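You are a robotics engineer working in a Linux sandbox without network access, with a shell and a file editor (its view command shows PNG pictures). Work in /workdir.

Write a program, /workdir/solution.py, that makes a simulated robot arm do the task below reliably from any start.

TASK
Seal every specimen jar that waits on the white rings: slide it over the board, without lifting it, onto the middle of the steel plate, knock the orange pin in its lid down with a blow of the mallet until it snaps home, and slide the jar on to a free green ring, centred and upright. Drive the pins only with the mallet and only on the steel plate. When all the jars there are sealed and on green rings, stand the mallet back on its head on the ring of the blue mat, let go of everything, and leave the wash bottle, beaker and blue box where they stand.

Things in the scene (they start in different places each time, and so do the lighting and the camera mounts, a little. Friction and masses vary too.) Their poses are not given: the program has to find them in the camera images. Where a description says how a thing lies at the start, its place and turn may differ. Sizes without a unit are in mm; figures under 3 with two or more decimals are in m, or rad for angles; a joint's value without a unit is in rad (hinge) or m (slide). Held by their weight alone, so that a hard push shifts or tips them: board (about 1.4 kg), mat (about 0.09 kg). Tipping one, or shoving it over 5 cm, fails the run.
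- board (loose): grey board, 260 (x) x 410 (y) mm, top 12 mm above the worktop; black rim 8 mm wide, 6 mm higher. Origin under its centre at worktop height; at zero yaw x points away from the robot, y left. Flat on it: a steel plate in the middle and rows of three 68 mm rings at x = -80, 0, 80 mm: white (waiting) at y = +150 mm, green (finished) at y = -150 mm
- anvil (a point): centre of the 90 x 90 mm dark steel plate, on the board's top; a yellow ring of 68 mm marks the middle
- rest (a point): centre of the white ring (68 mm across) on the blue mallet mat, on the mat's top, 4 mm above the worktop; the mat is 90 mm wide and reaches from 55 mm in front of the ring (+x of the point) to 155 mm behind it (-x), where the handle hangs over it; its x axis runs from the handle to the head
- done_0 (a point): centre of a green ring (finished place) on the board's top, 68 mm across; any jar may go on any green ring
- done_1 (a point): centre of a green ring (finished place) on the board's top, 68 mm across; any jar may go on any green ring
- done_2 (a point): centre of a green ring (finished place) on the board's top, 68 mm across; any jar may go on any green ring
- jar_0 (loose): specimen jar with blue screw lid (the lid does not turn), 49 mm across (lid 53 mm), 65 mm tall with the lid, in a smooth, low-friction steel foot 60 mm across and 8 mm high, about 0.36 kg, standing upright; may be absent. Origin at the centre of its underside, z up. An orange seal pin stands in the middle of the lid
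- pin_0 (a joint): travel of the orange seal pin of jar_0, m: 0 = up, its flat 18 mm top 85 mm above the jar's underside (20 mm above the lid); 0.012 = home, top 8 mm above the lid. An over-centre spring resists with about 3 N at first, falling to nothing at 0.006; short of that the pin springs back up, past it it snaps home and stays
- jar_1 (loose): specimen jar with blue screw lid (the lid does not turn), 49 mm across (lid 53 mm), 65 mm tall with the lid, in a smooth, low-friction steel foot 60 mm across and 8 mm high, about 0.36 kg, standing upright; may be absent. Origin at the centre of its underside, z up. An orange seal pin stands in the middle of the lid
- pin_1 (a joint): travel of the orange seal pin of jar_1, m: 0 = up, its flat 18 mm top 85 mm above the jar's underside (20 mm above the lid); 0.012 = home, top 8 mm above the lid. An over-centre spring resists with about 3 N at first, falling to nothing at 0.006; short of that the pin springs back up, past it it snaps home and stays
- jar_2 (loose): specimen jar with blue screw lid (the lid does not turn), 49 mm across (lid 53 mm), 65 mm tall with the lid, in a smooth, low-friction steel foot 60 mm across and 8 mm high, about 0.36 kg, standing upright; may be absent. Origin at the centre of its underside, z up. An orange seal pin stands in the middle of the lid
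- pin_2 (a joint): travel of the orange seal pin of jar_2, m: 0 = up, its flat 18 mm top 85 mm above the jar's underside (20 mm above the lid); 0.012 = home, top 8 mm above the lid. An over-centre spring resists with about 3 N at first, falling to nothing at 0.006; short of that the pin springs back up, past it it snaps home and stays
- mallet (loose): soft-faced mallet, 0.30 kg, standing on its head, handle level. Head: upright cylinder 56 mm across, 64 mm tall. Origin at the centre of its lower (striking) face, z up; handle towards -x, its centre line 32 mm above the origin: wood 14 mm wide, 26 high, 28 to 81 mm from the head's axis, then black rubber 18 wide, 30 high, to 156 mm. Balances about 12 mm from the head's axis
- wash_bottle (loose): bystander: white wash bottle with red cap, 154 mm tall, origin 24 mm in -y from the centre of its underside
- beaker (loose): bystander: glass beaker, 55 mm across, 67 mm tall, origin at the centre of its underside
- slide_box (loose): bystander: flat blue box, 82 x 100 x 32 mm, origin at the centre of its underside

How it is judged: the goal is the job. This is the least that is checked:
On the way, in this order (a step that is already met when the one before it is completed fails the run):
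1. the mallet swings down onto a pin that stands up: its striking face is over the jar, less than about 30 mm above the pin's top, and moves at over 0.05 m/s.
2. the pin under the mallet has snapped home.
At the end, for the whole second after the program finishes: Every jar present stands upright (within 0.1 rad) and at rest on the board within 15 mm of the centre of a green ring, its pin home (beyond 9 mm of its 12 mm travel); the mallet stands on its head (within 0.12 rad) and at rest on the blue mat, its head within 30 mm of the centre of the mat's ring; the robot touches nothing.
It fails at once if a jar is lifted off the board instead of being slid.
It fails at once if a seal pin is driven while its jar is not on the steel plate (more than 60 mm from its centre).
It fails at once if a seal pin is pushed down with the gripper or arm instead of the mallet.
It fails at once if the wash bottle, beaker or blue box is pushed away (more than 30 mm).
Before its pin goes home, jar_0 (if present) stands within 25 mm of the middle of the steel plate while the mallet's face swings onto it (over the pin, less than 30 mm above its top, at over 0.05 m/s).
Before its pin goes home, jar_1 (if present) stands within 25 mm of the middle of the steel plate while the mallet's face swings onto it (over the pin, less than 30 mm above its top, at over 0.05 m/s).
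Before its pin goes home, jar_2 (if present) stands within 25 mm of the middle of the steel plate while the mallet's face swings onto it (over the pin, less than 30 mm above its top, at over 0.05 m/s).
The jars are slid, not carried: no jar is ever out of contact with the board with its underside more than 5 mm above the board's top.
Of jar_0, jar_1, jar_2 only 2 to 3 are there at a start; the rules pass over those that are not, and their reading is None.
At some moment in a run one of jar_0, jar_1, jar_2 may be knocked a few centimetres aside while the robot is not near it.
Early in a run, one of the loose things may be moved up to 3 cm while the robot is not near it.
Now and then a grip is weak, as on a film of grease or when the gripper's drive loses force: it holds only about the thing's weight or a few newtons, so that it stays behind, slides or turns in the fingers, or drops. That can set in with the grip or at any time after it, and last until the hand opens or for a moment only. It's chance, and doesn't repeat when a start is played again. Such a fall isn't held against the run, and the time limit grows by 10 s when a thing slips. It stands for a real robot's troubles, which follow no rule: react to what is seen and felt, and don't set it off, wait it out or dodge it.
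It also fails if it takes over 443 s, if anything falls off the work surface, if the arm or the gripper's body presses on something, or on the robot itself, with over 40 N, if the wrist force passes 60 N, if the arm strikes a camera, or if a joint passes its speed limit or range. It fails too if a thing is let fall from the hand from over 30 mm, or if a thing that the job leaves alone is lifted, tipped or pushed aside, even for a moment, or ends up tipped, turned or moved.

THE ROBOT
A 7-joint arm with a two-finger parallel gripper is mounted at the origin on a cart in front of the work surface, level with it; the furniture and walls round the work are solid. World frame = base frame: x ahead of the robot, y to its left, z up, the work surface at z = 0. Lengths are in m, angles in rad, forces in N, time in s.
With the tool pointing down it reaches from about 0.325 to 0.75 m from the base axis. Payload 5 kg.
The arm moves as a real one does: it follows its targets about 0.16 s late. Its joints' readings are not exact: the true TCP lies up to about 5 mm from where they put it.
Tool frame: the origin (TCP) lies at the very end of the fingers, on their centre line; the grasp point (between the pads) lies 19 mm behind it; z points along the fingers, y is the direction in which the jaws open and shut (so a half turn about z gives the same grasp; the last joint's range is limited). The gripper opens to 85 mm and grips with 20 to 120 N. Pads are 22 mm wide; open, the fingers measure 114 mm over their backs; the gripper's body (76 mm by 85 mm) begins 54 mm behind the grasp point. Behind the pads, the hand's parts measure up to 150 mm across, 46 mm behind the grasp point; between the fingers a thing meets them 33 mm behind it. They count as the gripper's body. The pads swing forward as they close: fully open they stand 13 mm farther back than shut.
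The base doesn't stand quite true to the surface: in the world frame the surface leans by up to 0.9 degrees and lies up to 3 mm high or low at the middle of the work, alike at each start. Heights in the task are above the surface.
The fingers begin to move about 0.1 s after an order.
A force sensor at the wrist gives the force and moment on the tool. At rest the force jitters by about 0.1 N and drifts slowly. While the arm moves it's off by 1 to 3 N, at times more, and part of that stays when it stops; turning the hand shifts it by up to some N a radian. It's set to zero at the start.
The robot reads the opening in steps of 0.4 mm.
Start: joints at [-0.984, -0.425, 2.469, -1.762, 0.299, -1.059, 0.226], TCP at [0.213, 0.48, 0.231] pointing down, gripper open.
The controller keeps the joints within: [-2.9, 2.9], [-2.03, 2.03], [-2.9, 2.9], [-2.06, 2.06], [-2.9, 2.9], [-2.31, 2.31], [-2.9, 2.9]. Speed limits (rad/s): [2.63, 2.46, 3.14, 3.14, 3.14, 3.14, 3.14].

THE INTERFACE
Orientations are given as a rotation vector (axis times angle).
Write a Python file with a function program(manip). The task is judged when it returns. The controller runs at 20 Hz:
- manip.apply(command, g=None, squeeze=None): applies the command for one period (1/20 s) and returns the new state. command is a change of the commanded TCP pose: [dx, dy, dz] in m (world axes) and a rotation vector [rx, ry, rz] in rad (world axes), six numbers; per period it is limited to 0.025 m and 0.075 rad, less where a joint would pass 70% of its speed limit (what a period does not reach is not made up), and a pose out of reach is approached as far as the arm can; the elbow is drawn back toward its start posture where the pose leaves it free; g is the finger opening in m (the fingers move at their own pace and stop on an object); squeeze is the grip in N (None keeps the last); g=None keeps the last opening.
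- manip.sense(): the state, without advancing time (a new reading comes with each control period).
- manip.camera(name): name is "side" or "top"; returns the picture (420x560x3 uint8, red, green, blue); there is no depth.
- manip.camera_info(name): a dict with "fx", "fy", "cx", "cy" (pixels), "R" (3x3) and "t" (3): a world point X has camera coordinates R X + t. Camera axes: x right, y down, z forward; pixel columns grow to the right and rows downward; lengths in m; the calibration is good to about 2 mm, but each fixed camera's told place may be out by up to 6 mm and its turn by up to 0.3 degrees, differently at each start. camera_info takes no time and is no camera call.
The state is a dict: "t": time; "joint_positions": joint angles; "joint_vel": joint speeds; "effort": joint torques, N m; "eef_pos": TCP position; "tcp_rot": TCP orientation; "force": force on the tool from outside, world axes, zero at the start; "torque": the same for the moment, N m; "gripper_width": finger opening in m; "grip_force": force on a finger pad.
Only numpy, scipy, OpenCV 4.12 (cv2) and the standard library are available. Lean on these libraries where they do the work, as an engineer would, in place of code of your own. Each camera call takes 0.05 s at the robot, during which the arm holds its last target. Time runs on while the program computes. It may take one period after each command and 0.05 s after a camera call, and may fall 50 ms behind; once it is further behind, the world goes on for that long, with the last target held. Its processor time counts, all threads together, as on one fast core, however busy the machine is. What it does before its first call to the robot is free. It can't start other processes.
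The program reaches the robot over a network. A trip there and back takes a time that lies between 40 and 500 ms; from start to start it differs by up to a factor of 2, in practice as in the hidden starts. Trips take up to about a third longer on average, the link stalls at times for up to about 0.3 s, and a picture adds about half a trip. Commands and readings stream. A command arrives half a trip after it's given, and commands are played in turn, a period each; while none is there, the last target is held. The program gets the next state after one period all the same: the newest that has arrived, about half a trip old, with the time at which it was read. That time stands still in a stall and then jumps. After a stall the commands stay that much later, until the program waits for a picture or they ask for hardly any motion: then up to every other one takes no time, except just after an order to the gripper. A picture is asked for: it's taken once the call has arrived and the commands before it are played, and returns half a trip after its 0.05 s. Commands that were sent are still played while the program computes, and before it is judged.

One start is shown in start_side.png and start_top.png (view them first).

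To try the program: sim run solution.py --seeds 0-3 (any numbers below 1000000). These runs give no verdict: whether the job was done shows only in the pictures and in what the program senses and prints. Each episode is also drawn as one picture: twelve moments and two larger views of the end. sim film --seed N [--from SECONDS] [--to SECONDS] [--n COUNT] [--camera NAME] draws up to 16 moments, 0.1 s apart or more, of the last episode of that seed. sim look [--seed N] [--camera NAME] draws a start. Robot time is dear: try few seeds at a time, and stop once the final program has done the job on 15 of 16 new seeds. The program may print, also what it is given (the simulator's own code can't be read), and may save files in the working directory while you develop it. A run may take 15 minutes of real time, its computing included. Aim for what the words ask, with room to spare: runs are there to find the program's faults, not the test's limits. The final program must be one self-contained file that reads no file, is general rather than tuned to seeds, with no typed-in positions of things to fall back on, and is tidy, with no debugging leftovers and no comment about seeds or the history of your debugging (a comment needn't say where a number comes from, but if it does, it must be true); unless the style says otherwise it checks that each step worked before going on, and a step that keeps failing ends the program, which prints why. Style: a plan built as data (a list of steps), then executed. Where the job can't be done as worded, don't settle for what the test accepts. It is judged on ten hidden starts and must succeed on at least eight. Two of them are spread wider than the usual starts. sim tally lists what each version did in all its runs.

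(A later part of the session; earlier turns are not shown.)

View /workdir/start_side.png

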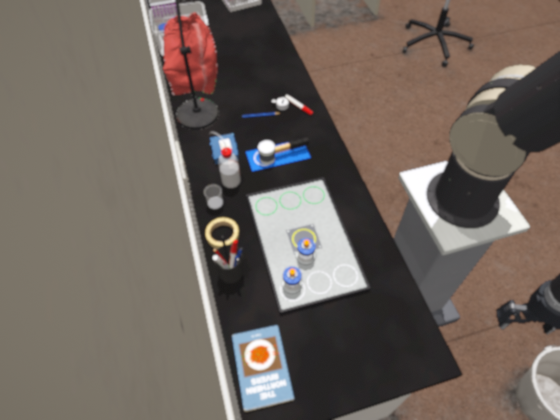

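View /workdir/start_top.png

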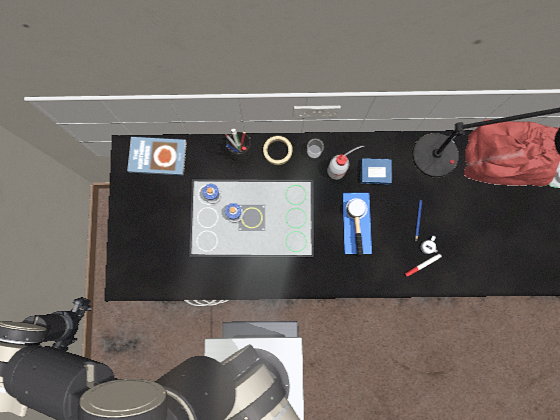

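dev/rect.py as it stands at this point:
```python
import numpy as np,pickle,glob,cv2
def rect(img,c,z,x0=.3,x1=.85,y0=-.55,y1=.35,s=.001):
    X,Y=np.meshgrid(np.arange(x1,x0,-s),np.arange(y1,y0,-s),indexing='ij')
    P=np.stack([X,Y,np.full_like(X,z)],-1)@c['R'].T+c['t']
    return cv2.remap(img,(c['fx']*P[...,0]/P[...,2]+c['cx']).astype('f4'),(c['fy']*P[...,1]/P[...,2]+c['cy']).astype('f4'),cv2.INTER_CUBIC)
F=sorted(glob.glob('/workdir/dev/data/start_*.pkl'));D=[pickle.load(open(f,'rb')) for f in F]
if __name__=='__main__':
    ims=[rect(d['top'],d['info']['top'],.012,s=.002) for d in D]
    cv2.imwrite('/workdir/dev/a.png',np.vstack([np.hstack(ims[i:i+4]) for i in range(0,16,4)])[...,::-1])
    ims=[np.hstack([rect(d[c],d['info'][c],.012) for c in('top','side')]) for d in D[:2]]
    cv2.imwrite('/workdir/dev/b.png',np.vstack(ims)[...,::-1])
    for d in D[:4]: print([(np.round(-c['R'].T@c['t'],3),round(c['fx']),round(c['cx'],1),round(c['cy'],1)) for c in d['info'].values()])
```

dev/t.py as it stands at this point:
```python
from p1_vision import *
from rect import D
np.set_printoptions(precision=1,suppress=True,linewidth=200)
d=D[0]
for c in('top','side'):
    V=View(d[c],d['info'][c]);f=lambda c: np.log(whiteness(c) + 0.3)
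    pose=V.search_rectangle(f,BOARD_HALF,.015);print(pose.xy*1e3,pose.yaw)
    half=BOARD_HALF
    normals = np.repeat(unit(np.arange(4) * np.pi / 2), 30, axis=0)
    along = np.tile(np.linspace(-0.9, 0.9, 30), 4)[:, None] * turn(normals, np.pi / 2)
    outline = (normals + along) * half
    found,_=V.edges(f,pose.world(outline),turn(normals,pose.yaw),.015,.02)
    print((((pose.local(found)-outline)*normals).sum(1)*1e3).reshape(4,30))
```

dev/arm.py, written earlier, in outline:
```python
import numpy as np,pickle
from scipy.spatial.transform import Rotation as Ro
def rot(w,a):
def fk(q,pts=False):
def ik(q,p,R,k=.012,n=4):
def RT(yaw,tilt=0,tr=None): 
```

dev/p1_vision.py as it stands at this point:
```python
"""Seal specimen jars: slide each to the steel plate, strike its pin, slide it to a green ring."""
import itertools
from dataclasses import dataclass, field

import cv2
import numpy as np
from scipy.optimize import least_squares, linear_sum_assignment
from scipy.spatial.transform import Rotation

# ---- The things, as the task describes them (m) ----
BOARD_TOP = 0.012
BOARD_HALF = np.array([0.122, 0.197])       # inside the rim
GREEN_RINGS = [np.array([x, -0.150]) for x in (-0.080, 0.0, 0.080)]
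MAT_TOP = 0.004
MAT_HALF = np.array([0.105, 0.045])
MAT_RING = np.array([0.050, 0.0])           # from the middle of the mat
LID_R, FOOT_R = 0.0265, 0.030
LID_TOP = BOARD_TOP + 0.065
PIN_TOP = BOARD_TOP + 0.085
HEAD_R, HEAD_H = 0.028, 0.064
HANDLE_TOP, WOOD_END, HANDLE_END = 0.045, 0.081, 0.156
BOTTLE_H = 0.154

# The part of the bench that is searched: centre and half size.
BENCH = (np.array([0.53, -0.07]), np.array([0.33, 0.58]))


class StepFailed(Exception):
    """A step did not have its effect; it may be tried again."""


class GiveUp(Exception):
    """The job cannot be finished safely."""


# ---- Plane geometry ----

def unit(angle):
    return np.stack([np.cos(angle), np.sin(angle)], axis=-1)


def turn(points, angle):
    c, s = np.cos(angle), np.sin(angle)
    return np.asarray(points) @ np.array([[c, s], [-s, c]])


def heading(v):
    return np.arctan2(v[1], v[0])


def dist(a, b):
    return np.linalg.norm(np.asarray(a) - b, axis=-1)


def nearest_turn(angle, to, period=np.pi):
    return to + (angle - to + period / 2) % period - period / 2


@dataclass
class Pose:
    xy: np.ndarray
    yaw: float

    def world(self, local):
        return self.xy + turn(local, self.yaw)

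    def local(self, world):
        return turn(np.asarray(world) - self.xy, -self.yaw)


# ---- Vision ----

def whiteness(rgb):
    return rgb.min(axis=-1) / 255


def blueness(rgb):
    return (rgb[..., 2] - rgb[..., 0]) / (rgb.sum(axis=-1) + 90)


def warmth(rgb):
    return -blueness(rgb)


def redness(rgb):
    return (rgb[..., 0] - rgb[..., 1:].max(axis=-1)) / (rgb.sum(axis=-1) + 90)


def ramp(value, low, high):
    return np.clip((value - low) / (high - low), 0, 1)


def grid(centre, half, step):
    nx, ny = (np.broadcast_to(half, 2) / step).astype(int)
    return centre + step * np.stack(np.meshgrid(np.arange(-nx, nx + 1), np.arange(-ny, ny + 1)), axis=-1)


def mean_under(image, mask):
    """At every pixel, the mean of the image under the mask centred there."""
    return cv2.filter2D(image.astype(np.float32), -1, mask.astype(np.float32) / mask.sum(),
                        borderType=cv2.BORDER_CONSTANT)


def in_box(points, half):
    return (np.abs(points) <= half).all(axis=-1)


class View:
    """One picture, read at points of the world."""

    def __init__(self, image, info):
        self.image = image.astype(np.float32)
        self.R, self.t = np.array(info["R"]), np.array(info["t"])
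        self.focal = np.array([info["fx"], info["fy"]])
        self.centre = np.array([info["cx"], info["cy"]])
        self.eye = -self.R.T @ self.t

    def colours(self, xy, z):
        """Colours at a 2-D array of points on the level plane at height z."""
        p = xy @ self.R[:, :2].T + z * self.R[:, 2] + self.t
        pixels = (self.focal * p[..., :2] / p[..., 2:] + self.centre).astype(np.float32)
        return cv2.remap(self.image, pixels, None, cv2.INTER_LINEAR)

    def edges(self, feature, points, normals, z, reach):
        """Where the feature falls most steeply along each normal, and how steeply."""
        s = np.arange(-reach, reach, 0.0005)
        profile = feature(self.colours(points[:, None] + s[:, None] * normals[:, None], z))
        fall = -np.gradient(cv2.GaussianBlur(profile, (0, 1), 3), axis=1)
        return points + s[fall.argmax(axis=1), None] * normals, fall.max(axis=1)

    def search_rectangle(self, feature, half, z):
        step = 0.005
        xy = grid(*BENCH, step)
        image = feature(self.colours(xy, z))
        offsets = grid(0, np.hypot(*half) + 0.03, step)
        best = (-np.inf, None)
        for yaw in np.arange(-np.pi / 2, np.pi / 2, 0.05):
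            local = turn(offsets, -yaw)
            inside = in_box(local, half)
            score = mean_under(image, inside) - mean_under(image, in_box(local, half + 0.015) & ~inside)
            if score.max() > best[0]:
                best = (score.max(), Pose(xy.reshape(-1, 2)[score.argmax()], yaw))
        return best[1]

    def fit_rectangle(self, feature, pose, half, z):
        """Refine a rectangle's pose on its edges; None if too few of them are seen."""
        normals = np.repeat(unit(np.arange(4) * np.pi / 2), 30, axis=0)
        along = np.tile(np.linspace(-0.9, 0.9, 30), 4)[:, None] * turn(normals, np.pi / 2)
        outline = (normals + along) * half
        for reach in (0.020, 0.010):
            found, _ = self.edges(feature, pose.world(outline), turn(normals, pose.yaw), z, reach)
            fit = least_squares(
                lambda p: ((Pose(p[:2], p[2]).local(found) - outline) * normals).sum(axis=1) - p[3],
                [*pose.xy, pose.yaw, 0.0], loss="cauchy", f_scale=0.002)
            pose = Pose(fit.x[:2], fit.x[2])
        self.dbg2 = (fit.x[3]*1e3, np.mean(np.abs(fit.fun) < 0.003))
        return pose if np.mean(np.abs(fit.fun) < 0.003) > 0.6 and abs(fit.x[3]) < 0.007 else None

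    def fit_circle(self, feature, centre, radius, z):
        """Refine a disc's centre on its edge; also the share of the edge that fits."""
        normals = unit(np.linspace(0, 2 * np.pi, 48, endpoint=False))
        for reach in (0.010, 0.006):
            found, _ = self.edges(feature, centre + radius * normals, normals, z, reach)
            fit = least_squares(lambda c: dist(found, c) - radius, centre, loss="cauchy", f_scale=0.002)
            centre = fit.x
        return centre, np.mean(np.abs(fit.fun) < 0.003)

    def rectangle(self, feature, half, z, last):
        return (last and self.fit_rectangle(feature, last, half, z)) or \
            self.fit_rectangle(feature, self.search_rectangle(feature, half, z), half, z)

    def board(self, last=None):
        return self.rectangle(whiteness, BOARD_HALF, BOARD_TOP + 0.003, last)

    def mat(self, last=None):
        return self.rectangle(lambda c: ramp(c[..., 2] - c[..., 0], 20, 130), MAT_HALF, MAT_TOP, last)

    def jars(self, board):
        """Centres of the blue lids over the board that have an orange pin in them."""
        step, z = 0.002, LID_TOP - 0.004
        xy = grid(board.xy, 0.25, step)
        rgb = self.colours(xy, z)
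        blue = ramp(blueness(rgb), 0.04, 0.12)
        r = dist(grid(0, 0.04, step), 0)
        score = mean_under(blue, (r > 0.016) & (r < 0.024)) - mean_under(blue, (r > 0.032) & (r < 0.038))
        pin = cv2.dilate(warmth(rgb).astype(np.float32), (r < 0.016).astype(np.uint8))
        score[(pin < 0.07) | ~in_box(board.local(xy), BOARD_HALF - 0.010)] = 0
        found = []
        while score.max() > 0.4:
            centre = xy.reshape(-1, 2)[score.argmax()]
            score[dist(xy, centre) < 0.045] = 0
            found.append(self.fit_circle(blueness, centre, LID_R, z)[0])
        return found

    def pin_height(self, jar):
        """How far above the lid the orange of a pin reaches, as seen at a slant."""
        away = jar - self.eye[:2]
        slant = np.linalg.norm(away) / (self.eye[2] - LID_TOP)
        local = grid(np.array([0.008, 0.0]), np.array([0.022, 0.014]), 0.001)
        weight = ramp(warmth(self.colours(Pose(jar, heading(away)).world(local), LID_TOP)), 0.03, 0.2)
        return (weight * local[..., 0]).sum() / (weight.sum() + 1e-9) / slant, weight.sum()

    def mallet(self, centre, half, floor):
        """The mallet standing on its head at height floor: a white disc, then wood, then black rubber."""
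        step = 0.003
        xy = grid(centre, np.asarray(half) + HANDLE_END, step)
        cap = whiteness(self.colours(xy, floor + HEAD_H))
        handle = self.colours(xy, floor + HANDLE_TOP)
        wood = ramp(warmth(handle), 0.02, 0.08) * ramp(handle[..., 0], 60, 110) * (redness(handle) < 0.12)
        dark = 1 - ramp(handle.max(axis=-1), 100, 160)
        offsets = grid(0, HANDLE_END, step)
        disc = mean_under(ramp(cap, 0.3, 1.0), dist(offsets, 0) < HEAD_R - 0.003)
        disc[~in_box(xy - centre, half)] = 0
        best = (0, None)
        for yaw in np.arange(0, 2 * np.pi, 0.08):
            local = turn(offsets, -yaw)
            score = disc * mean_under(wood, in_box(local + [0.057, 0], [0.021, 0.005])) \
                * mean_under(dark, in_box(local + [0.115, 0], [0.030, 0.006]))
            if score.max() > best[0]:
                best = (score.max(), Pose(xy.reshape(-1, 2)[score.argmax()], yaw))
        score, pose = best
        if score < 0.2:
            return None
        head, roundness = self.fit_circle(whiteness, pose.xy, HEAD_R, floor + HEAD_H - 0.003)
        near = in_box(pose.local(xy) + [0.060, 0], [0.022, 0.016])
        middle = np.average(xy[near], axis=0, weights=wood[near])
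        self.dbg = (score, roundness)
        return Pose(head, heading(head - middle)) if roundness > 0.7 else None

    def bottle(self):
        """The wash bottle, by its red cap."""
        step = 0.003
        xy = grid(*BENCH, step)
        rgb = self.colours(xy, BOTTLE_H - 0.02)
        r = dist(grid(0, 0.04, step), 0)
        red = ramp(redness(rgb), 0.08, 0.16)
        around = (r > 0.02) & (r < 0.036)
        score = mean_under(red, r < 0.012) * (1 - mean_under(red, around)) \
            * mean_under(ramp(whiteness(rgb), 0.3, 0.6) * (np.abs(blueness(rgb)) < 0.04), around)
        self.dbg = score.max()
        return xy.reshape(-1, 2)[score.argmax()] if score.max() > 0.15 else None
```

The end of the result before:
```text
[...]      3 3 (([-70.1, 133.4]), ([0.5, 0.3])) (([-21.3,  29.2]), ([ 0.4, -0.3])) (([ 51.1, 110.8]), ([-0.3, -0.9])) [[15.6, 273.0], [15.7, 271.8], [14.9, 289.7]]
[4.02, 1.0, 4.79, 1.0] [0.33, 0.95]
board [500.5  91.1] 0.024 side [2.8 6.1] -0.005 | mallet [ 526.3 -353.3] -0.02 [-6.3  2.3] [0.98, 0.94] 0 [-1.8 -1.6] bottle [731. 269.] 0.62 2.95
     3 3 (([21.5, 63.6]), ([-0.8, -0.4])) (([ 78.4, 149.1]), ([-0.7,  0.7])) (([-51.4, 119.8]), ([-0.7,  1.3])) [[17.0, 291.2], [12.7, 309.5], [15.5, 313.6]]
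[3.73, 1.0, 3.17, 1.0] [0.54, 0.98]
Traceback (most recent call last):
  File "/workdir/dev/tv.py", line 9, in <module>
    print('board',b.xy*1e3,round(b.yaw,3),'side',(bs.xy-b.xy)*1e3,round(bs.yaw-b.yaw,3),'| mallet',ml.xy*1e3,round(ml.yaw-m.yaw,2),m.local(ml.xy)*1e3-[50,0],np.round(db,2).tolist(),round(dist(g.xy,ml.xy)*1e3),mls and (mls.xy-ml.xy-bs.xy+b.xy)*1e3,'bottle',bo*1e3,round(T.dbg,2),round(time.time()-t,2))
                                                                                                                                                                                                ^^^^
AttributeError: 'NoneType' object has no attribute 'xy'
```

```bash
cd /workdir/dev; cat > t.py <<'E'
from p1_vision import *
from rect import D
rows=[]
for d in D[12:]:
    T=View(d['top'],d['info']['top']);m=T.mat();ml=T.mallet(m.xy,[.1,.1],MAT_TOP);print(ml,T.dbg)
    rows.append(T.colours(grid(m.xy,.12,.0007),.065).astype('u1'))
cv2.imwrite('a.png',np.hstack(rows)[...,::-1])
E
python3 t.py
```

View /workdir/dev/a.png

```text
Pose(xy=array([ 0.52799797, -0.3032829 ]), yaw=np.float64(0.374224044021063)) (np.float32(0.59341675), np.float64(0.9791666666666666))
Pose(xy=array([ 0.54688165, -0.34870211]), yaw=np.float64(0.3888574630650137)) (np.float32(0.9730207), np.float64(1.0))
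Pose(xy=array([ 0.5851921 , -0.28163803]), yaw=np.float64(-0.41110868693800484)) (np.float32(0.7685018), np.float64(1.0))
Pose(xy=array([ 0.53294296, -0.40502522]), yaw=np.float64(-0.15138316909363095)) (np.float32(0.97320825), np.float64(1.0))
```

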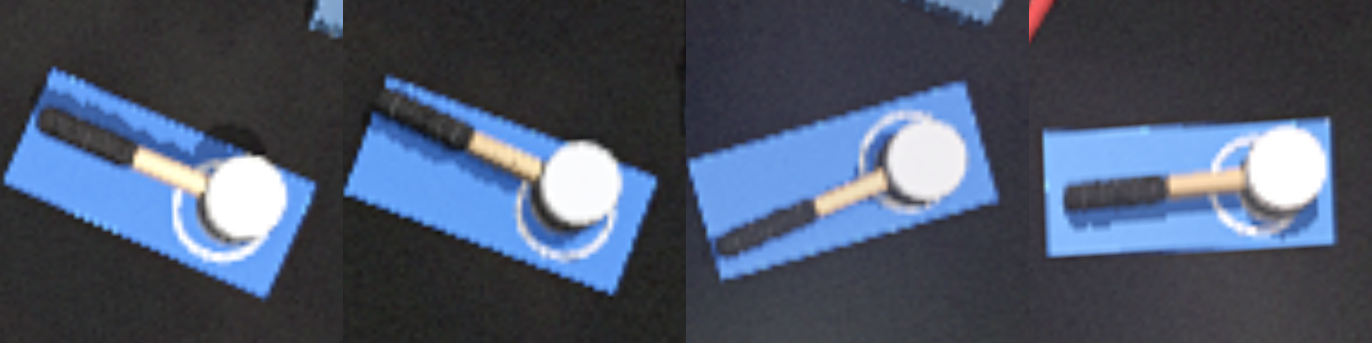

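```bash
cd /workdir/dev; sed -i 's/np.array(\[0.122, 0.197\])/np.array([0.126, 0.201])/' p1_vision.py; cat > p2_arm.py <<'E'


# ---- Motion ----

def pointing_down(yaw):
    return Rotation.from_euler("z", yaw) * Rotation.from_euler("x", np.pi)


class Arm:
    """Straight moves of the down-pointing hand, settled on the arm's own readings."""

    def __init__(self, manip):
        self.manip = manip
        self.state = manip.sense()
        self.pos = np.array(self.state["eef_pos"])
        self.rot = Rotation.from_rotvec(self.state["tcp_rot"])
        self.yaw = heading(self.rot.apply([1, 0, 0]))
        self.log = []

    def tick(self, command=np.zeros(6), g=None, squeeze=None):
        self.state = self.manip.apply(command, g, squeeze)
        self.log.append((self.state,np.array(command),self.pos.copy(),g))
        return self.state

    def wait(self, seconds):
        end = self.state["t"] + seconds
        states = [self.tick()]
        while self.state["t"] < end:
            states.append(self.tick())
        return states

    def send(self, pos, yaw=None, speed=0.3):
        yaw = self.yaw if yaw is None else yaw
        shift = np.asarray(pos, float) - self.pos
        length = np.linalg.norm(shift)
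        seconds = max(length / speed, abs(yaw - self.yaw) / 0.9, np.sqrt(length / 0.4), 0.1) * np.pi / 2
        n = int(np.ceil(seconds / 0.05))
        start, start_yaw = self.pos, self.yaw
        lean = (self.rot * pointing_down(self.yaw).inv()).as_rotvec()
        for s in (1 - np.cos(np.pi * np.arange(1, n + 1) / n)) / 2:
            p = start + s * shift
            r = Rotation.from_rotvec((1 - s) * lean) * pointing_down(start_yaw + s * (yaw - start_yaw))
            command = np.r_[p - self.pos, (r * self.rot.inv()).as_rotvec()]
            self.pos, self.rot = p, r
            self.tick(command)
        self.yaw = yaw

    def settle(self):
        recent=[self.state];t0=self.state['t']
        while True:
            s=self.tick();recent=[r for r in recent if r['t']>s['t']-0.3]+[s]
            e=dist(s['eef_pos'],self.pos)
            still=dist([r['eef_pos'] for r in recent],s['eef_pos']).max()<.0004 and len(recent)>3
            if still and (e<.001 and s['t']>t0+.3 or s['t']>t0+1.5): break
        return s

    def move(self,pos,yaw=None,speed=.3):
        for k in range(3):
            self.send(pos,yaw,speed);s=self.settle()
            R=Rotation.from_rotvec(s['tcp_rot']);e=dist(s['eef_pos'],self.pos);a=(R*self.rot.inv()).magnitude()
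            if e<.0015 and a<.01:break
            print('   off',np.round((s['eef_pos']-self.pos)*1e3,1),round(a,3),np.round(s['joint_positions'],2))
            self.pos,self.rot=np.array(s['eef_pos']),R
        return s
E
cat > e3.py <<'E'

import pickle
def program(m):
    np.set_printoptions(precision=2,suppress=True,linewidth=200)
    A=Arm(m);info={c:m.camera_info(c) for c in('top','side')};out={'info':info,'shots':[],'log':A.log}
    def save(): pickle.dump(out,open('/workdir/dev/data/e3.pkl','wb'))
    def look():
        a,b=m.camera('top'),m.camera('side');out['shots'].append((A.state,a,b));save()
        return View(a,info['top']),View(b,info['side'])
    def st(n):
        s=A.state;print(n,round(s['t'],1),(s['eef_pos']-A.pos)*1e3,s['joint_positions'],'F',s['force'],'w %.1f %.1f'%(s['gripper_width']*1e3,s['grip_force']))
    def F(): return np.mean([s['force'] for s in A.wait(.2)],0)
    A.send([.43,.09,.45],.5);st('a');A.send([.42,-.18,.42],-.1);st('b')
    L=[.25,-.5,.2]
    A.move(L,-.8);st('look');T,S=look()
    if A.state['joint_positions'][1]<0:return
    b=T.board();bs=S.board();J=T.jars(b);d=.4*(bs.xy-b.xy);print(b,d*1e3,[b.local(j)*1e3 for j in J])
    j=min(J,key=lambda j:dist(j,b.xy));yaw=nearest_turn(heading(b.xy-j)-np.pi/2,-.3)
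    A.move([*(j+d+[0,-.08]),.14],yaw);st('near');look()
    A.move([*(j+d),.14]);st('over');look()
    A.move([*(j+d),.057],speed=.1);st('down')
    for g in np.arange(.058,.0495,-.001):
        A.tick(g=g,squeeze=20);A.wait(1.);st('g %.1f'%(g*1e3))
    A.tick(g=0.0);A.wait(1.);st('shut');f0=F()
    for k in range(8):
        A.send(A.pos-[0,0,.0002]);A.wait(.9);f=F()-f0;print('  dz',.2*(k+1),f,A.state['eef_pos'][2]*1e3)
        if f[2]>25:break
    A.tick(g=.056);A.wait(1.);st('cage');save()
    A.move([*(b.xy+d),.057],speed=.06);st('slid');A.tick(g=.053);A.wait(.8);A.tick(g=.085);A.wait(.8)
    A.move([*(b.xy+d),.14]);A.move(L,-.8);T,S=look();J=T.jars(b);print([b.local(j)*1e3 for j in J])
    j=min(J,key=lambda j:dist(j,b.xy))
    mat=T.mat();ml=T.mallet(mat.xy,[.1,.1],MAT_TOP);print(ml)
    A.move([*(ml.xy+d),.12],ml.yaw);st('over');A.move([*(ml.xy+d),.03],speed=.1);st('down');f0=F();t0=A.state['torque']
    A.tick(g=0.0,squeeze=20);A.wait(1.5);st('shut');f1=F();print(f1-f0)
    for k in range(10):
        A.send(A.pos-[0,0,.0002]);A.wait(.9);f=F()-f0;print('  dz',.2*(k+1),f,A.state['eef_pos'][2]*1e3)
        if f[2]>38:break
    A.tick(g=.07);A.wait(1.);A.move([*(ml.xy+d),.03]);f0=F();t0=A.state['torque'];A.tick(g=0.);A.wait(1.3)
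    A.move([*(ml.xy+d),.036]);print('weight',F()-f0,(A.state['torque']-t0)*1e3);st('up');look()
    A.move([*(ml.xy+d),.155]);print('weight',F()-f0,(A.state['torque']-t0)*1e3)
    A.move([*(j+d+[0,-.1]),.155],b.yaw+.4);print('weight',F()-f0,(A.state['torque']-t0)*1e3);look()
    A.move([*(j+d),.155]);look()
    z=.026+PIN_TOP
    A.move([*(j+d),z+.012],speed=.05);f0=F();st('above')
    for k in range(12):
        A.send(A.pos-[0,0,.002]);A.wait(.9);f=F()-f0;print('  z',round((A.state['eef_pos'][2]-z)*1e3,1),f)
        if f[2]>1.2:break
    zc=A.pos[2]+.001;save()
    A.move([*(j+d),zc+.05]);n=len(A.log)
    for dz in np.r_[.004,.008,[.010]*4,.007]: A.pos=A.pos-[0,0,dz];A.tick([0,0,-dz,0,0,0])
    A.wait(1.2)
    for s,*_ in A.log[n:]:print('    ',round(s['t'],2),round((s['eef_pos'][2]-zc)*1e3,1),s['force']-f0)
    A.move([*(j+d),zc+.01]);f0=F();A.move([*(j+d),zc-.003],speed=.03);print('check',F()-f0)
    A.move([*(j+d),.155]);A.move([*(ml.xy+d),.155],ml.yaw);f0=F();A.move([*(ml.xy+d),.032],speed=.08);print(F()-f0);A.tick(g=.085);A.wait(1)
    A.move([*(ml.xy+d),.14]);A.move(L,-.8);T,S=look();print([(b.local(j)*1e3) for j in T.jars(b)],[S.pin_height(j) for j in S.jars(bs)],T.mallet(mat.xy,[.1,.1],MAT_TOP))
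E
cat p1_vision.py p2_arm.py e3.py > exp3.py; cd ..; sim run dev/exp3.py --seeds 0
```

```text
seed 0: ran (14.81 s)
  peaks (forces smoothed over 0.04 s; joint_speed as a share of its limit): {'wrist_N': 3.17, 'joint_speed': 0.59}
  printed:
    a 2.5 [-21.28  38.47 -21.44] [-1.46  0.32  2.63 -1.69 -0.16 -1.73  0.6 ] F [ 1.11 -1.19 -0.48] w 85.4 0.0
    b 3.9 [ 2.22 81.61  9.28] [-2.01  0.29  2.61 -1.67 -0.14 -1.71  0.51] F [ 1.42 -1.3  -1.16] w 85.4 0.0
       off [-4.5 71.1 22.9] 0.057 [-2.9  -0.51  2.07 -1.93  0.49 -0.97 -0.26]
       off [-3.5 66.2 26. ] 0.066 [-2.9  -0.5   2.07 -1.92  0.48 -0.97 -0.24]
       off [-3.7 66.2 26. ] 0.066 [-2.9  -0.5   2.07 -1.92  0.48 -0.97 -0.24]
    look 12.2 [0. 0. 0.] [-2.9  -0.5   2.07 -1.92  0.48 -0.97 -0.24] F [ 1.83 -4.57 -0.12] w 85.4 0.0
seed 0 drawn, picture: /workdir/pics/film_19_0.png
1 run
```

```bash
cd /workdir/dev; python3 -c "
from arm import *
D=pickle.load(open('data/e3.pkl','rb'))
for s,c,p,g in D['log'][:130:4]:print(round(s['t'],2),p,s['eef_pos'],s['joint_positions'])
for k in(.01,.02,.04):
  q=Q0.copy();p,R,_=fk(q);print(k)
  for i,(s,c,pp,g) in enumerate(D['log'][:130]):
    p=p+c[:3];R=Ro.from_rotvec(c[3:]).as_matrix()@R;q=ik(q,p,R,k)
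    if i%12==0:print(i,fk(q)[0],q)
"
```

```text
0.0 [0.213 0.479 0.231] [0.213 0.48  0.231] [-0.984 -0.425  2.47  -1.763  0.299 -1.059  0.226]
0.08 [0.217 0.471 0.236] [0.213 0.48  0.231] [-0.984 -0.425  2.47  -1.763  0.299 -1.059  0.226]
0.27 [0.228 0.453 0.246] [0.213 0.48  0.231] [-0.984 -0.425  2.47  -1.763  0.299 -1.059  0.226]
0.47 [0.243 0.425 0.262] [0.215 0.476 0.232] [-0.981 -0.418  2.463 -1.77   0.295 -1.06   0.23 ]
0.67 [0.263 0.389 0.282] [0.221 0.465 0.239] [-0.966 -0.384  2.438 -1.792  0.278 -1.068  0.244]
0.89 [0.286 0.347 0.305] [0.236 0.44  0.254] [-0.928 -0.306  2.381 -1.839  0.234 -1.09   0.28 ]
1.08 [0.312 0.302 0.331] [0.254 0.408 0.271] [-0.858 -0.192  2.298 -1.892  0.15  -1.13   0.353]
1.27 [0.337 0.256 0.357] [0.268 0.375 0.289] [-0.769  0.026  2.28  -1.948 -0.028 -1.224  0.538]
1.49 [0.362 0.212 0.382] [0.292 0.332 0.318] [-0.916  0.239  2.479 -1.958 -0.126 -1.356  0.688]
1.68 [0.385 0.171 0.404] [0.32  0.287 0.339] [-1.059  0.285  2.58  -1.933 -0.143 -1.446  0.723]
1.88 [0.404 0.137 0.423] [0.346 0.241 0.365] [-1.192  0.322  2.642 -1.883 -0.149 -1.541  0.722]
2.08 [0.418 0.112 0.438] [0.369 0.199 0.389] [-1.293  0.345  2.657 -1.825 -0.154 -1.618  0.697]
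2.26 [0.427 0.095 0.447] [0.389 0.164 0.409] [-1.372  0.346  2.65  -1.764 -0.157 -1.677  0.659]
2.48 [0.43 0.09 0.45] [0.409 0.128 0.429] [-1.458  0.322  2.626 -1.691 -0.156 -1.725  0.599]
2.68 [0.43  0.078 0.449] [0.421 0.106 0.441] [-1.528  0.284  2.608 -1.636 -0.143 -1.746  0.543]
2.88 [0.428 0.042 0.445] [0.427 0.093 0.448] [-1.591  0.244  2.605 -1.6   -0.124 -1.749  0.499]
3.08 [ 0.426 -0.009  0.439] [0.429 0.089 0.449] [-1.642  0.216  2.627 -1.588 -0.108 -1.743  0.48 ]
3.29 [ 0.424 -0.067  0.433] [0.428 0.067 0.446] [-1.711  0.224  2.657 -1.604 -0.105 -1.738  0.493]
3.49 [ 0.422 -0.121  0.427] [0.426 0.024 0.442] [-1.795  0.258  2.673 -1.634 -0.115 -1.736  0.519]
3.68 [ 0.421 -0.161  0.422] [ 0.425 -0.028  0.437] [-1.888  0.287  2.664 -1.661 -0.129 -1.731  0.533]
3.88 [ 0.42  -0.179  0.42 ] [ 0.423 -0.085  0.431] [-1.989  0.292  2.624 -1.672 -0.139 -1.716  0.52 ]
4.09 [ 0.418 -0.183  0.418] [ 0.42  -0.137  0.425] [-2.089  0.259  2.566 -1.666 -0.137 -1.688  0.478]
4.29 [ 0.41  -0.199  0.407] [ 0.419 -0.168  0.421] [-2.164  0.21   2.522 -1.651 -0.12  -1.66   0.432]
4.47 [ 0.396 -0.225  0.389] [ 0.418 -0.178  0.419] [-2.214  0.174  2.522 -1.642 -0.101 -1.643  0.405]
4.68 [ 0.378 -0.26   0.365] [ 0.415 -0.186  0.414] [-2.268  0.158  2.545 -1.653 -0.089 -1.618  0.393]
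4.88 [ 0.356 -0.301  0.337] [ 0.404 -0.206  0.4  ] [-2.332  0.156  2.554 -1.692 -0.085 -1.576  0.385]
5.09 [ 0.332 -0.346  0.306] [ 0.389 -0.237  0.38 ] [-2.407  0.151  2.542 -1.75  -0.082 -1.511  0.368]
5.29 [ 0.309 -0.389  0.276] [ 0.369 -0.275  0.354] [-2.482  0.123  2.489 -1.806 -0.07  -1.426  0.325]
5.48 [ 0.287 -0.429  0.248] [ 0.348 -0.314  0.326] [-2.554  0.048  2.385 -1.845 -0.019 -1.322  0.228]
5.68 [ 0.27  -0.463  0.226] [ 0.326 -0.356  0.296] [-2.698 -0.135  2.299 -1.842  0.121 -1.207  0.051]
5.88 [ 0.257 -0.486  0.21 ] [ 0.3   -0.394  0.267] [-2.871 -0.352  2.23  -1.801  0.33  -1.148 -0.174]
6.08 [ 0.251 -0.498  0.201] [ 0.272 -0.42   0.242] [-2.897 -0.575  2.057 -1.807  0.514 -1.112 -0.342]
6.28 [ 0.25 -0.5   0.2 ] [ 0.261 -0.423  0.232] [-2.899 -0.543  2.059 -1.866  0.518 -1.044 -0.318]
0.01
0 [0.213 0.48  0.232] [-0.984 -0.424  2.468 -1.763  0.299 -1.059  0.226]
12 [0.243 0.425 0.262] [-0.898 -0.253  2.341 -1.865  0.202 -1.106  0.307]
24 [0.312 0.303 0.331] [-0.99   0.278  2.544 -1.948 -0.157 -1.426  0.739]
36 [0.385 0.172 0.405] [-1.29   0.393  2.632 -1.787 -0.19  -1.699  0.713]
48 [0.427 0.096 0.447] [-1.413  0.369  2.548 -1.626 -0.21  -1.82   0.604]
60 [0.428 0.043 0.445] [-1.555  0.383  2.587 -1.648 -0.204 -1.818  0.62 ]
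72 [ 0.422 -0.12   0.427] [-1.825  0.461  2.53  -1.697 -0.267 -1.821  0.656]
84 [ 0.418 -0.183  0.418] [-1.913  0.439  2.432 -1.686 -0.287 -1.787  0.612]
96 [ 0.377 -0.26   0.365] [-2.081  0.479  2.394 -1.836 -0.32  -1.664  0.617]
108 [ 0.309 -0.389  0.276] [-2.163  0.548  2.075 -1.955 -0.475 -1.484  0.584]
120 [ 0.257 -0.486  0.21 ] [-2.096  0.658  1.728 -1.896 -0.659 -1.407  0.567]
0.02
0 [0.213 0.48  0.232] [-0.984 -0.424  2.468 -1.763  0.299 -1.059  0.226]
12 [0.243 0.425 0.262] [-0.898 -0.253  2.341 -1.865  0.202 -1.106  0.307]
24 [0.312 0.303 0.331] [-1.011  0.261  2.555 -1.944 -0.145 -1.418  0.726]
36 [0.385 0.172 0.405] [-1.341  0.353  2.649 -1.779 -0.165 -1.674  0.681]
48 [0.427 0.096 0.447] [-1.489  0.309  2.567 -1.616 -0.17  -1.784  0.554]
60 [0.428 0.043 0.445] [-1.634  0.322  2.609 -1.637 -0.165 -1.781  0.569]
72 [ 0.422 -0.12   0.427] [-1.899  0.389  2.535 -1.689 -0.222 -1.772  0.594]
84 [ 0.418 -0.183  0.418] [-1.998  0.345  2.429 -1.676 -0.226 -1.726  0.533]
96 [ 0.377 -0.26   0.365] [-2.162  0.37   2.384 -1.825 -0.251 -1.59   0.527]
108 [ 0.309 -0.389  0.276] [-2.165  0.409  1.961 -1.94  -0.383 -1.379  0.462]
120 [ 0.257 -0.486  0.21 ] [-2.036  0.565  1.576 -1.872 -0.585 -1.319  0.474]
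0.04
0 [0.213 0.48  0.232] [-0.984 -0.424  2.468 -1.763  0.299 -1.059  0.226]
12 [0.243 0.425 0.262] [-0.898 -0.253  2.342 -1.865  0.202 -1.106  0.307]
24 [0.312 0.303 0.331] [-1.05   0.234  2.578 -1.938 -0.126 -1.404  0.706]
36 [0.385 0.172 0.405] [-1.411  0.304  2.68  -1.768 -0.134 -1.646  0.641]
48 [0.427 0.096 0.447] [-1.57   0.253  2.6   -1.604 -0.132 -1.754  0.51 ]
60 [0.428 0.043 0.445] [-1.696  0.28   2.634 -1.628 -0.137 -1.757  0.535]
72 [ 0.422 -0.12   0.427] [-1.955  0.34   2.547 -1.681 -0.191 -1.741  0.554]
84 [ 0.418 -0.183  0.418] [-2.062  0.284  2.44  -1.667 -0.183 -1.691  0.484]
96 [ 0.377 -0.26   0.365] [-2.215  0.309  2.39  -1.817 -0.209 -1.553  0.478]
108 [ 0.309 -0.389  0.276] [-2.141  0.327  1.863 -1.927 -0.322 -1.324  0.376]
120 [ 0.257 -0.486  0.21 ] [-1.983  0.519  1.471 -1.853 -0.542 -1.277  0.414]
```

```bash
cd /workdir/dev; cat > t.py <<'E'
from arm import *
for f in('e3','probe2'):
  D=pickle.load(open(f'data/{f}.pkl','rb'));L=[s[0] if f=='e3' else s for s in D['log']]
  st=6
  for i in range(0,len(L)-st,st if f=='e3' else 2*st):
    a,b=L[i],L[i+st];dt=b['t']-a['t']
    if dt>.5 or dt<.1:continue
    q=(a['joint_positions']+b['joint_positions'])/2;dq=(b['joint_positions']-a['joint_positions'])/dt*.05
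    J=fk(q)[2];n=np.linalg.svd(J)[2][-1];n*=np.sign(n[2])
    print(f,round(a['t'],1),'%.4f %.3f ratio %.3f v %.4f'%(n@dq,n@(Q0-q),n@dq/(n@(Q0-q)),np.linalg.norm(J@dq)),q,n)
E
python3 t.py
```

```text
e3 0.0 -0.0000 -0.000 ratio 0.004 v 0.0000 [-0.984 -0.425  2.47  -1.763  0.299 -1.059  0.226] [-0.336  0.244  0.66  -0.012 -0.416  0.029  0.467]
e3 0.2 0.0000 -0.001 ratio -0.091 v 0.0014 [-0.983 -0.422  2.466 -1.766  0.297 -1.06   0.228] [-0.336  0.244  0.661 -0.013 -0.415  0.028  0.467]
e3 0.5 0.0001 -0.001 ratio -0.121 v 0.0079 [-0.965 -0.382  2.437 -1.793  0.276 -1.069  0.245] [-0.343  0.247  0.668 -0.014 -0.398  0.02   0.465]
e3 0.8 0.0009 0.001 ratio 0.612 v 0.0164 [-0.904 -0.269  2.354 -1.854  0.204 -1.104  0.306] [-0.372  0.244  0.696 -0.014 -0.341 -0.007  0.449]
e3 1.1 -0.0062 0.278 ratio -0.022 v 0.0158 [-0.837 -0.015  2.339 -1.926  0.028 -1.21   0.492] [-0.655 -0.135  0.732  0.078  0.096  0.025  0.043]
e3 1.4 0.0132 0.713 ratio 0.018 v 0.0274 [-0.937  0.223  2.481 -1.946 -0.118 -1.368  0.677] [-0.602 -0.464  0.35   0.107  0.345  0.219 -0.347]
e3 1.7 0.0147 0.639 ratio 0.023 v 0.0237 [-1.151  0.31   2.617 -1.895 -0.147 -1.513  0.718] [-0.621 -0.466  0.308  0.105  0.307  0.259 -0.361]
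e3 2.0 0.0136 0.566 ratio 0.024 v 0.0208 [-1.308  0.341  2.652 -1.81  -0.154 -1.628  0.686] [-0.632 -0.465  0.272  0.1    0.295  0.271 -0.374]
e3 2.3 0.0178 0.467 ratio 0.038 v 0.0159 [-1.429  0.327  2.634 -1.716 -0.155 -1.706  0.618] [-0.643 -0.461  0.257  0.098  0.299  0.264 -0.374]
e3 2.6 0.0207 0.278 ratio 0.074 v 0.0084 [-1.538  0.277  2.612 -1.634 -0.138 -1.742  0.538] [-0.668 -0.44   0.299  0.105  0.299  0.231 -0.343]
e3 2.9 0.0163 0.062 ratio 0.261 v 0.0048 [-1.631  0.229  2.623 -1.595 -0.115 -1.744  0.49 ] [-0.694 -0.404  0.375  0.115  0.279  0.192 -0.294]
e3 3.2 0.0099 -0.031 ratio -0.323 v 0.0222 [-1.733  0.236  2.657 -1.613 -0.11  -1.738  0.5  ] [-0.697 -0.398  0.385  0.118  0.268  0.191 -0.291]
e3 3.5 0.0107 -0.015 ratio -0.719 v 0.0338 [-1.867  0.276  2.66  -1.652 -0.126 -1.731  0.525] [-0.68  -0.423  0.334  0.111  0.281  0.22  -0.328]
e3 3.8 0.0190 -0.048 ratio -0.396 v 0.0316 [-2.014  0.276  2.607 -1.668 -0.136 -1.706  0.505] [-0.663 -0.442  0.305  0.106  0.301  0.231 -0.342]
e3 4.1 0.0203 -0.205 ratio -0.099 v 0.0164 [-2.14   0.224  2.541 -1.656 -0.124 -1.669  0.447] [-0.668 -0.432  0.347  0.109  0.309  0.204 -0.314]
e3 4.4 0.0157 -0.408 ratio -0.038 v 0.0045 [-2.229  0.174  2.531 -1.649 -0.099 -1.634  0.405] [-0.688 -0.392  0.429  0.116  0.286  0.164 -0.259]
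e3 4.7 0.0134 -0.541 ratio -0.025 v 0.0143 [-2.319  0.157  2.549 -1.687 -0.086 -1.582  0.386] [-0.692 -0.369  0.475  0.12   0.267  0.145 -0.23 ]
e3 5.0 0.0129 -0.622 ratio -0.021 v 0.0228 [-2.426  0.139  2.52  -1.764 -0.077 -1.486  0.352] [-0.683 -0.361  0.501  0.12   0.267  0.136 -0.218]
e3 5.3 0.0126 -0.800 ratio -0.016 v 0.0267 [-2.542  0.05   2.408 -1.828 -0.016 -1.346  0.237] [-0.682 -0.271  0.623  0.106  0.21   0.074 -0.11 ]
e3 5.6 -0.0428 -0.557 ratio 0.077 v 0.0282 [-2.737 -0.188  2.279 -1.825  0.184 -1.207 -0.013] [-0.403  0.23   0.73  -0.012 -0.281 -0.01   0.416]
e3 5.9 -0.0547 0.342 ratio -0.160 v 0.0234 [-2.885 -0.462  2.144 -1.821  0.426 -1.111 -0.255] [-0.086  0.414  0.497 -0.092 -0.498  0.114  0.552]
e3 6.2 0.0157 0.612 ratio 0.026 v 0.0144 [-2.898 -0.542  2.062 -1.873  0.512 -1.036 -0.308] [-0.003  0.435  0.411 -0.11  -0.532  0.166  0.565]
e3 6.5 0.0035 0.561 ratio 0.006 v 0.0043 [-2.899 -0.514  2.067 -1.915  0.498 -0.987 -0.271] [-0.     0.429  0.394 -0.113 -0.54   0.158  0.576]
e3 6.8 0.0004 0.550 ratio 0.001 v 0.0004 [-2.899 -0.515  2.069 -1.925  0.494 -0.975 -0.26 ] [ 0.     0.427  0.389 -0.114 -0.542  0.155  0.579]
e3 7.1 0.0000 0.549 ratio 0.000 v 0.0001 [-2.899 -0.513  2.069 -1.926  0.493 -0.974 -0.26 ] [ 0.     0.427  0.389 -0.114 -0.542  0.155  0.579]
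e3 7.4 0.0000 0.549 ratio 0.000 v 0.0000 [-2.899 -0.513  2.069 -1.926  0.493 -0.974 -0.26 ] [ 0.     0.427  0.389 -0.114 -0.542  0.155  0.579]
e3 7.7 -0.0000 0.549 ratio -0.000 v 0.0000 [-2.899 -0.513  2.069 -1.926  0.493 -0.974 -0.26 ] [ 0.     0.427  0.389 -0.114 -0.542  0.155  0.579]
e3 8.0 0.0002 0.548 ratio 0.000 v 0.0001 [-2.899 -0.513  2.069 -1.926  0.493 -0.974 -0.259] [ 0.     0.427  0.389 -0.114 -0.542  0.155  0.579]
e3 8.3 0.0017 0.542 ratio 0.003 v 0.0012 [-2.899 -0.51   2.069 -1.926  0.49  -0.973 -0.254] [ 0.     0.426  0.389 -0.114 -0.542  0.154  0.58 ]
e3 8.6 0.0017 0.532 ratio 0.003 v 0.0014 [-2.899 -0.506  2.069 -1.924  0.484 -0.97  -0.245] [-0.     0.425  0.389 -0.114 -0.544  0.151  0.58 ]
e3 8.9 0.0002 0.526 ratio 0.000 v 0.0002 [-2.899 -0.503  2.069 -1.923  0.481 -0.969 -0.24 ] [-0.     0.425  0.388 -0.115 -0.545  0.15   0.58 ]
e3 9.2 -0.0000 0.526 ratio -0.000 v 0.0001 [-2.899 -0.503  2.069 -1.922  0.481 -0.969 -0.24 ] [-0.     0.425  0.388 -0.115 -0.545  0.15   0.58 ]
e3 9.4 -0.0000 0.526 ratio -0.000 v 0.0000 [-2.899 -0.503  2.069 -1.922  0.481 -0.969 -0.24 ] [-0.     0.425  0.388 -0.115 -0.545  0.15   0.58 ]
e3 9.8 -0.0000 0.526 ratio -0.000 v 0.0000 [-2.899 -0.503  2.069 -1.922  0.481 -0.969 -0.24 ] [ 0.     0.425  0.388 -0.115 -0.545  0.15   0.58 ]
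e3 10.1 0.0000 0.526 ratio 0.000 v 0.0000 [-2.899 -0.503  2.069 -1.922  0.481 -0.969 -0.24 ] [ 0.     0.425  0.388 -0.115 -0.545  0.15   0.58 ]
e3 10.4 0.0000 0.526 ratio 0.000 v 0.0001 [-2.899 -0.503  2.069 -1.922  0.481 -0.969 -0.24 ] [ 0.     0.425  0.388 -0.115 -0.545  0.15   0.58 ]
e3 10.7 0.0000 0.526 ratio 0.000 v 0.0001 [-2.899 -0.503  2.069 -1.922  0.481 -0.968 -0.24 ] [ 0.     0.425  0.388 -0.115 -0.545  0.15   0.58 ]
e3 11.0 0.0001 0.526 ratio 0.000 v 0.0001 [-2.899 -0.503  2.069 -1.923  0.481 -0.968 -0.24 ] [ 0.     0.425  0.388 -0.115 -0.545  0.15   0.58 ]
e3 11.3 0.0000 0.525 ratio 0.000 v 0.0000 [-2.899 -0.503  2.069 -1.923  0.481 -0.968 -0.24 ] [ 0.     0.425  0.388 -0.115 -0.545  0.15   0.58 ]
e3 11.6 0.0000 0.525 ratio 0.000 v 0.0000 [-2.899 -0.502  2.069 -1.923  0.481 -0.968 -0.24 ] [ 0.     0.425  0.388 -0.115 -0.545  0.15   0.58 ]
e3 11.9 -0.0000 0.525 ratio -0.000 v 0.0000 [-2.899 -0.502  2.069 -1.923  0.481 -0.968 -0.24 ] [ 0.     0.425  0.388 -0.115 -0.545  0.15   0.58 ]
probe2 1.0 0.0000 -0.000 ratio -0.003 v 0.0000 [-0.984 -0.425  2.47  -1.763  0.299 -1.059  0.226] [-0.336  0.244  0.66  -0.012 -0.416  0.029  0.467]
probe2 1.6 0.0001 -0.000 ratio -0.120 v 0.0123 [-1.009 -0.404  2.455 -1.79   0.303 -1.034  0.219] [-0.335  0.245  0.657 -0.016 -0.416  0.033  0.471]
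probe2 2.2 0.0003 -0.005 ratio -0.049 v 0.0273 [-1.201 -0.346  2.417 -1.856  0.356 -0.95   0.148] [-0.331  0.242  0.645 -0.028 -0.422  0.061  0.483]
probe2 2.8 0.0018 -0.021 ratio -0.086 v 0.0239 [-1.598 -0.394  2.465 -1.787  0.507 -0.918 -0.004] [-0.324  0.226  0.641 -0.022 -0.445  0.12   0.469]
probe2 5.2 0.0016 -0.094 ratio -0.017 v 0.0040 [-1.871 -0.465  2.548 -1.677  0.592 -0.946 -0.063] [-0.333  0.203  0.652 -0.005 -0.456  0.144  0.441]
probe2 5.8 0.0025 -0.112 ratio -0.022 v 0.0223 [-1.998 -0.516  2.538 -1.625  0.57  -1.069 -0.044] [-0.322  0.224  0.662 -0.002 -0.447  0.135  0.436]
probe2 6.4 0.0034 -0.103 ratio -0.033 v 0.0258 [-2.244 -0.658  2.531 -1.472  0.533 -1.28  -0.022] [-0.286  0.255  0.67  -0.    -0.455  0.116  0.429]
probe2 7.0 0.0043 -0.108 ratio -0.040 v 0.0126 [-2.472 -0.819  2.546 -1.27   0.487 -1.461  0.015] [-0.248  0.261  0.681  0.    -0.48   0.086  0.411]
probe2 8.7 0.0001 -0.197 ratio -0.001 v 0.0001 [-2.532 -0.843  2.585 -1.213  0.452 -1.5    0.047] [-0.252  0.245  0.691  0.007 -0.483  0.065  0.402]
probe2 9.3 0.0030 -0.212 ratio -0.014 v 0.0236 [-2.542 -0.835  2.575 -1.241  0.465 -1.468  0.124] [-0.251  0.25   0.685  0.004 -0.485  0.074  0.406]
probe2 9.9 0.0058 -0.196 ratio -0.030 v 0.0429 [-2.554 -0.815  2.502 -1.351  0.53  -1.343  0.394] [-0.233  0.279  0.653 -0.015 -0.498  0.117  0.424]
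probe2 10.5 0.0086 -0.193 ratio -0.044 v 0.0424 [-2.545 -0.8    2.407 -1.498  0.607 -1.17   0.748] [-0.194  0.313  0.597 -0.041 -0.523  0.169  0.452]
probe2 11.1 0.0092 -0.258 ratio -0.036 v 0.0209 [-2.528 -0.798  2.353 -1.599  0.646 -1.036  1.039] [-0.163  0.327  0.55  -0.059 -0.544  0.197  0.475]
probe2 12.9 0.0001 -0.458 ratio -0.000 v 0.0001 [-2.542 -0.763  2.407 -1.628  0.589 -0.984  1.167] [-0.186  0.306  0.55  -0.055 -0.547  0.169  0.488]
probe2 13.4 0.0048 -0.541 ratio -0.009 v 0.0099 [-2.652 -0.749  2.45  -1.605  0.547 -0.988  1.121] [-0.207  0.289  0.564 -0.048 -0.545  0.147  0.484]
probe2 14.0 -0.1042 0.019 ratio -5.474 v 0.0093 [-2.877 -0.891  2.297 -1.455  0.715 -1.127  0.812] [-0.131  0.337  0.563 -0.061 -0.559  0.224  0.431]
probe2 15.8 -0.0000 0.922 ratio -0.000 v 0.0000 [-2.899 -1.114  1.996 -1.378  1.013 -1.283  0.547] [-0.004  0.396  0.546 -0.078 -0.554  0.351  0.33 ]
probe2 16.4 -0.0051 0.939 ratio -0.005 v 0.0199 [-2.899 -1.107  2.001 -1.378  1.009 -1.28   0.455] [-0.006  0.395  0.547 -0.078 -0.554  0.349  0.331]
probe2 17.0 -0.0140 1.074 ratio -0.013 v 0.0406 [-2.899 -1.111  1.995 -1.379  1.017 -1.283  0.092] [-0.004  0.396  0.546 -0.078 -0.553  0.353  0.329]
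probe2 17.6 -0.0149 1.227 ratio -0.012 v 0.0427 [-2.899 -1.104  2.001 -1.382  1.013 -1.278 -0.416] [-0.006  0.396  0.546 -0.077 -0.553  0.351  0.331]
probe2 18.2 -0.0075 1.372 ratio -0.006 v 0.0250 [-2.899 -1.105  1.998 -1.383  1.018 -1.282 -0.834] [-0.005  0.397  0.546 -0.077 -0.552  0.353  0.329]
probe2 19.9 -0.0000 1.427 ratio -0.000 v 0.0000 [-2.899 -1.111  1.991 -1.383  1.025 -1.286 -0.963] [-0.003  0.398  0.546 -0.077 -0.551  0.356  0.327]
probe2 20.5 0.0002 1.435 ratio 0.000 v 0.0303 [-2.85  -1.09   2.    -1.428  1.013 -1.262 -1.061] [-0.007  0.404  0.537 -0.076 -0.545  0.359  0.341]
probe2 21.1 0.0137 1.397 ratio 0.010 v 0.0450 [-2.638 -0.996  2.072 -1.553  0.936 -1.164 -1.345] [-0.036  0.406  0.516 -0.075 -0.537  0.339  0.398]
probe2 23.4 0.0062 0.988 ratio 0.006 v 0.0027 [-2.503 -0.816  2.326 -1.641  0.696 -0.99  -1.418] [-0.145  0.336  0.529 -0.064 -0.55   0.221  0.481]
probe2 24.1 0.0074 0.863 ratio 0.009 v 0.0084 [-2.59  -0.921  2.508 -1.677  0.732 -0.793 -1.429] [-0.18   0.272  0.493 -0.055 -0.588  0.216  0.504]
```

```bash
cd /workdir/dev; cat > t.py <<'E'
from arm import *
N=[];E=[];V=[];S=[]
for f in('e3','probe2'):
  D=pickle.load(open(f'data/{f}.pkl','rb'));L=[s[0] if f=='e3' else s for s in D['log']]
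  st=4
  for i in range(0,len(L)-st,2):
    a,b=L[i],L[i+st];dt=b['t']-a['t']
    if dt>.35 or dt<.12:continue
    if f=='probe2' and(4<a['t']<5.4 or 8<a['t']<9.3 or 12<a['t']<21 or 22.2<a['t']<23.8) or f=='e3' and a['t']>5.2:continue
    q=(a['joint_positions']+b['joint_positions'])/2;dq=(b['joint_positions']-a['joint_positions'])/dt*.05
    J=fk(q)[2];n=np.linalg.svd(J)[2][-1];n*=np.sign(n[2]);N.append(n);E.append(Q0-q);V.append(n@dq);S.append(dq)
N,E,V,S=map(np.array,(N,E,V,S));print(len(V),V.std())
X=N*E;w=np.linalg.lstsq(X,V,rcond=None)[0];print('weights',w*100,(X@w-V).std())
for c in(.05,.1,.2,.3,.5,1):
    X=(N*np.clip(E,-c,c)).sum(1)[:,None];w=np.linalg.lstsq(X,V,rcond=None)[0];print(c,w,(X@w-V).std())
E
python3 t.py
```

```text
127 0.006791411503686434
weights [ -0.394   3.848   2.589 -17.232   1.36    0.355  -0.138] 0.0026945663205269936
0.05 [0.126] 0.00748491730976691
0.1 [0.072] 0.0074687585725288835
0.2 [0.043] 0.007300193041717483
0.3 [0.033] 0.006972256248496975
0.5 [0.022] 0.006754328145067142
1 [0.011] 0.006785624191217553
```

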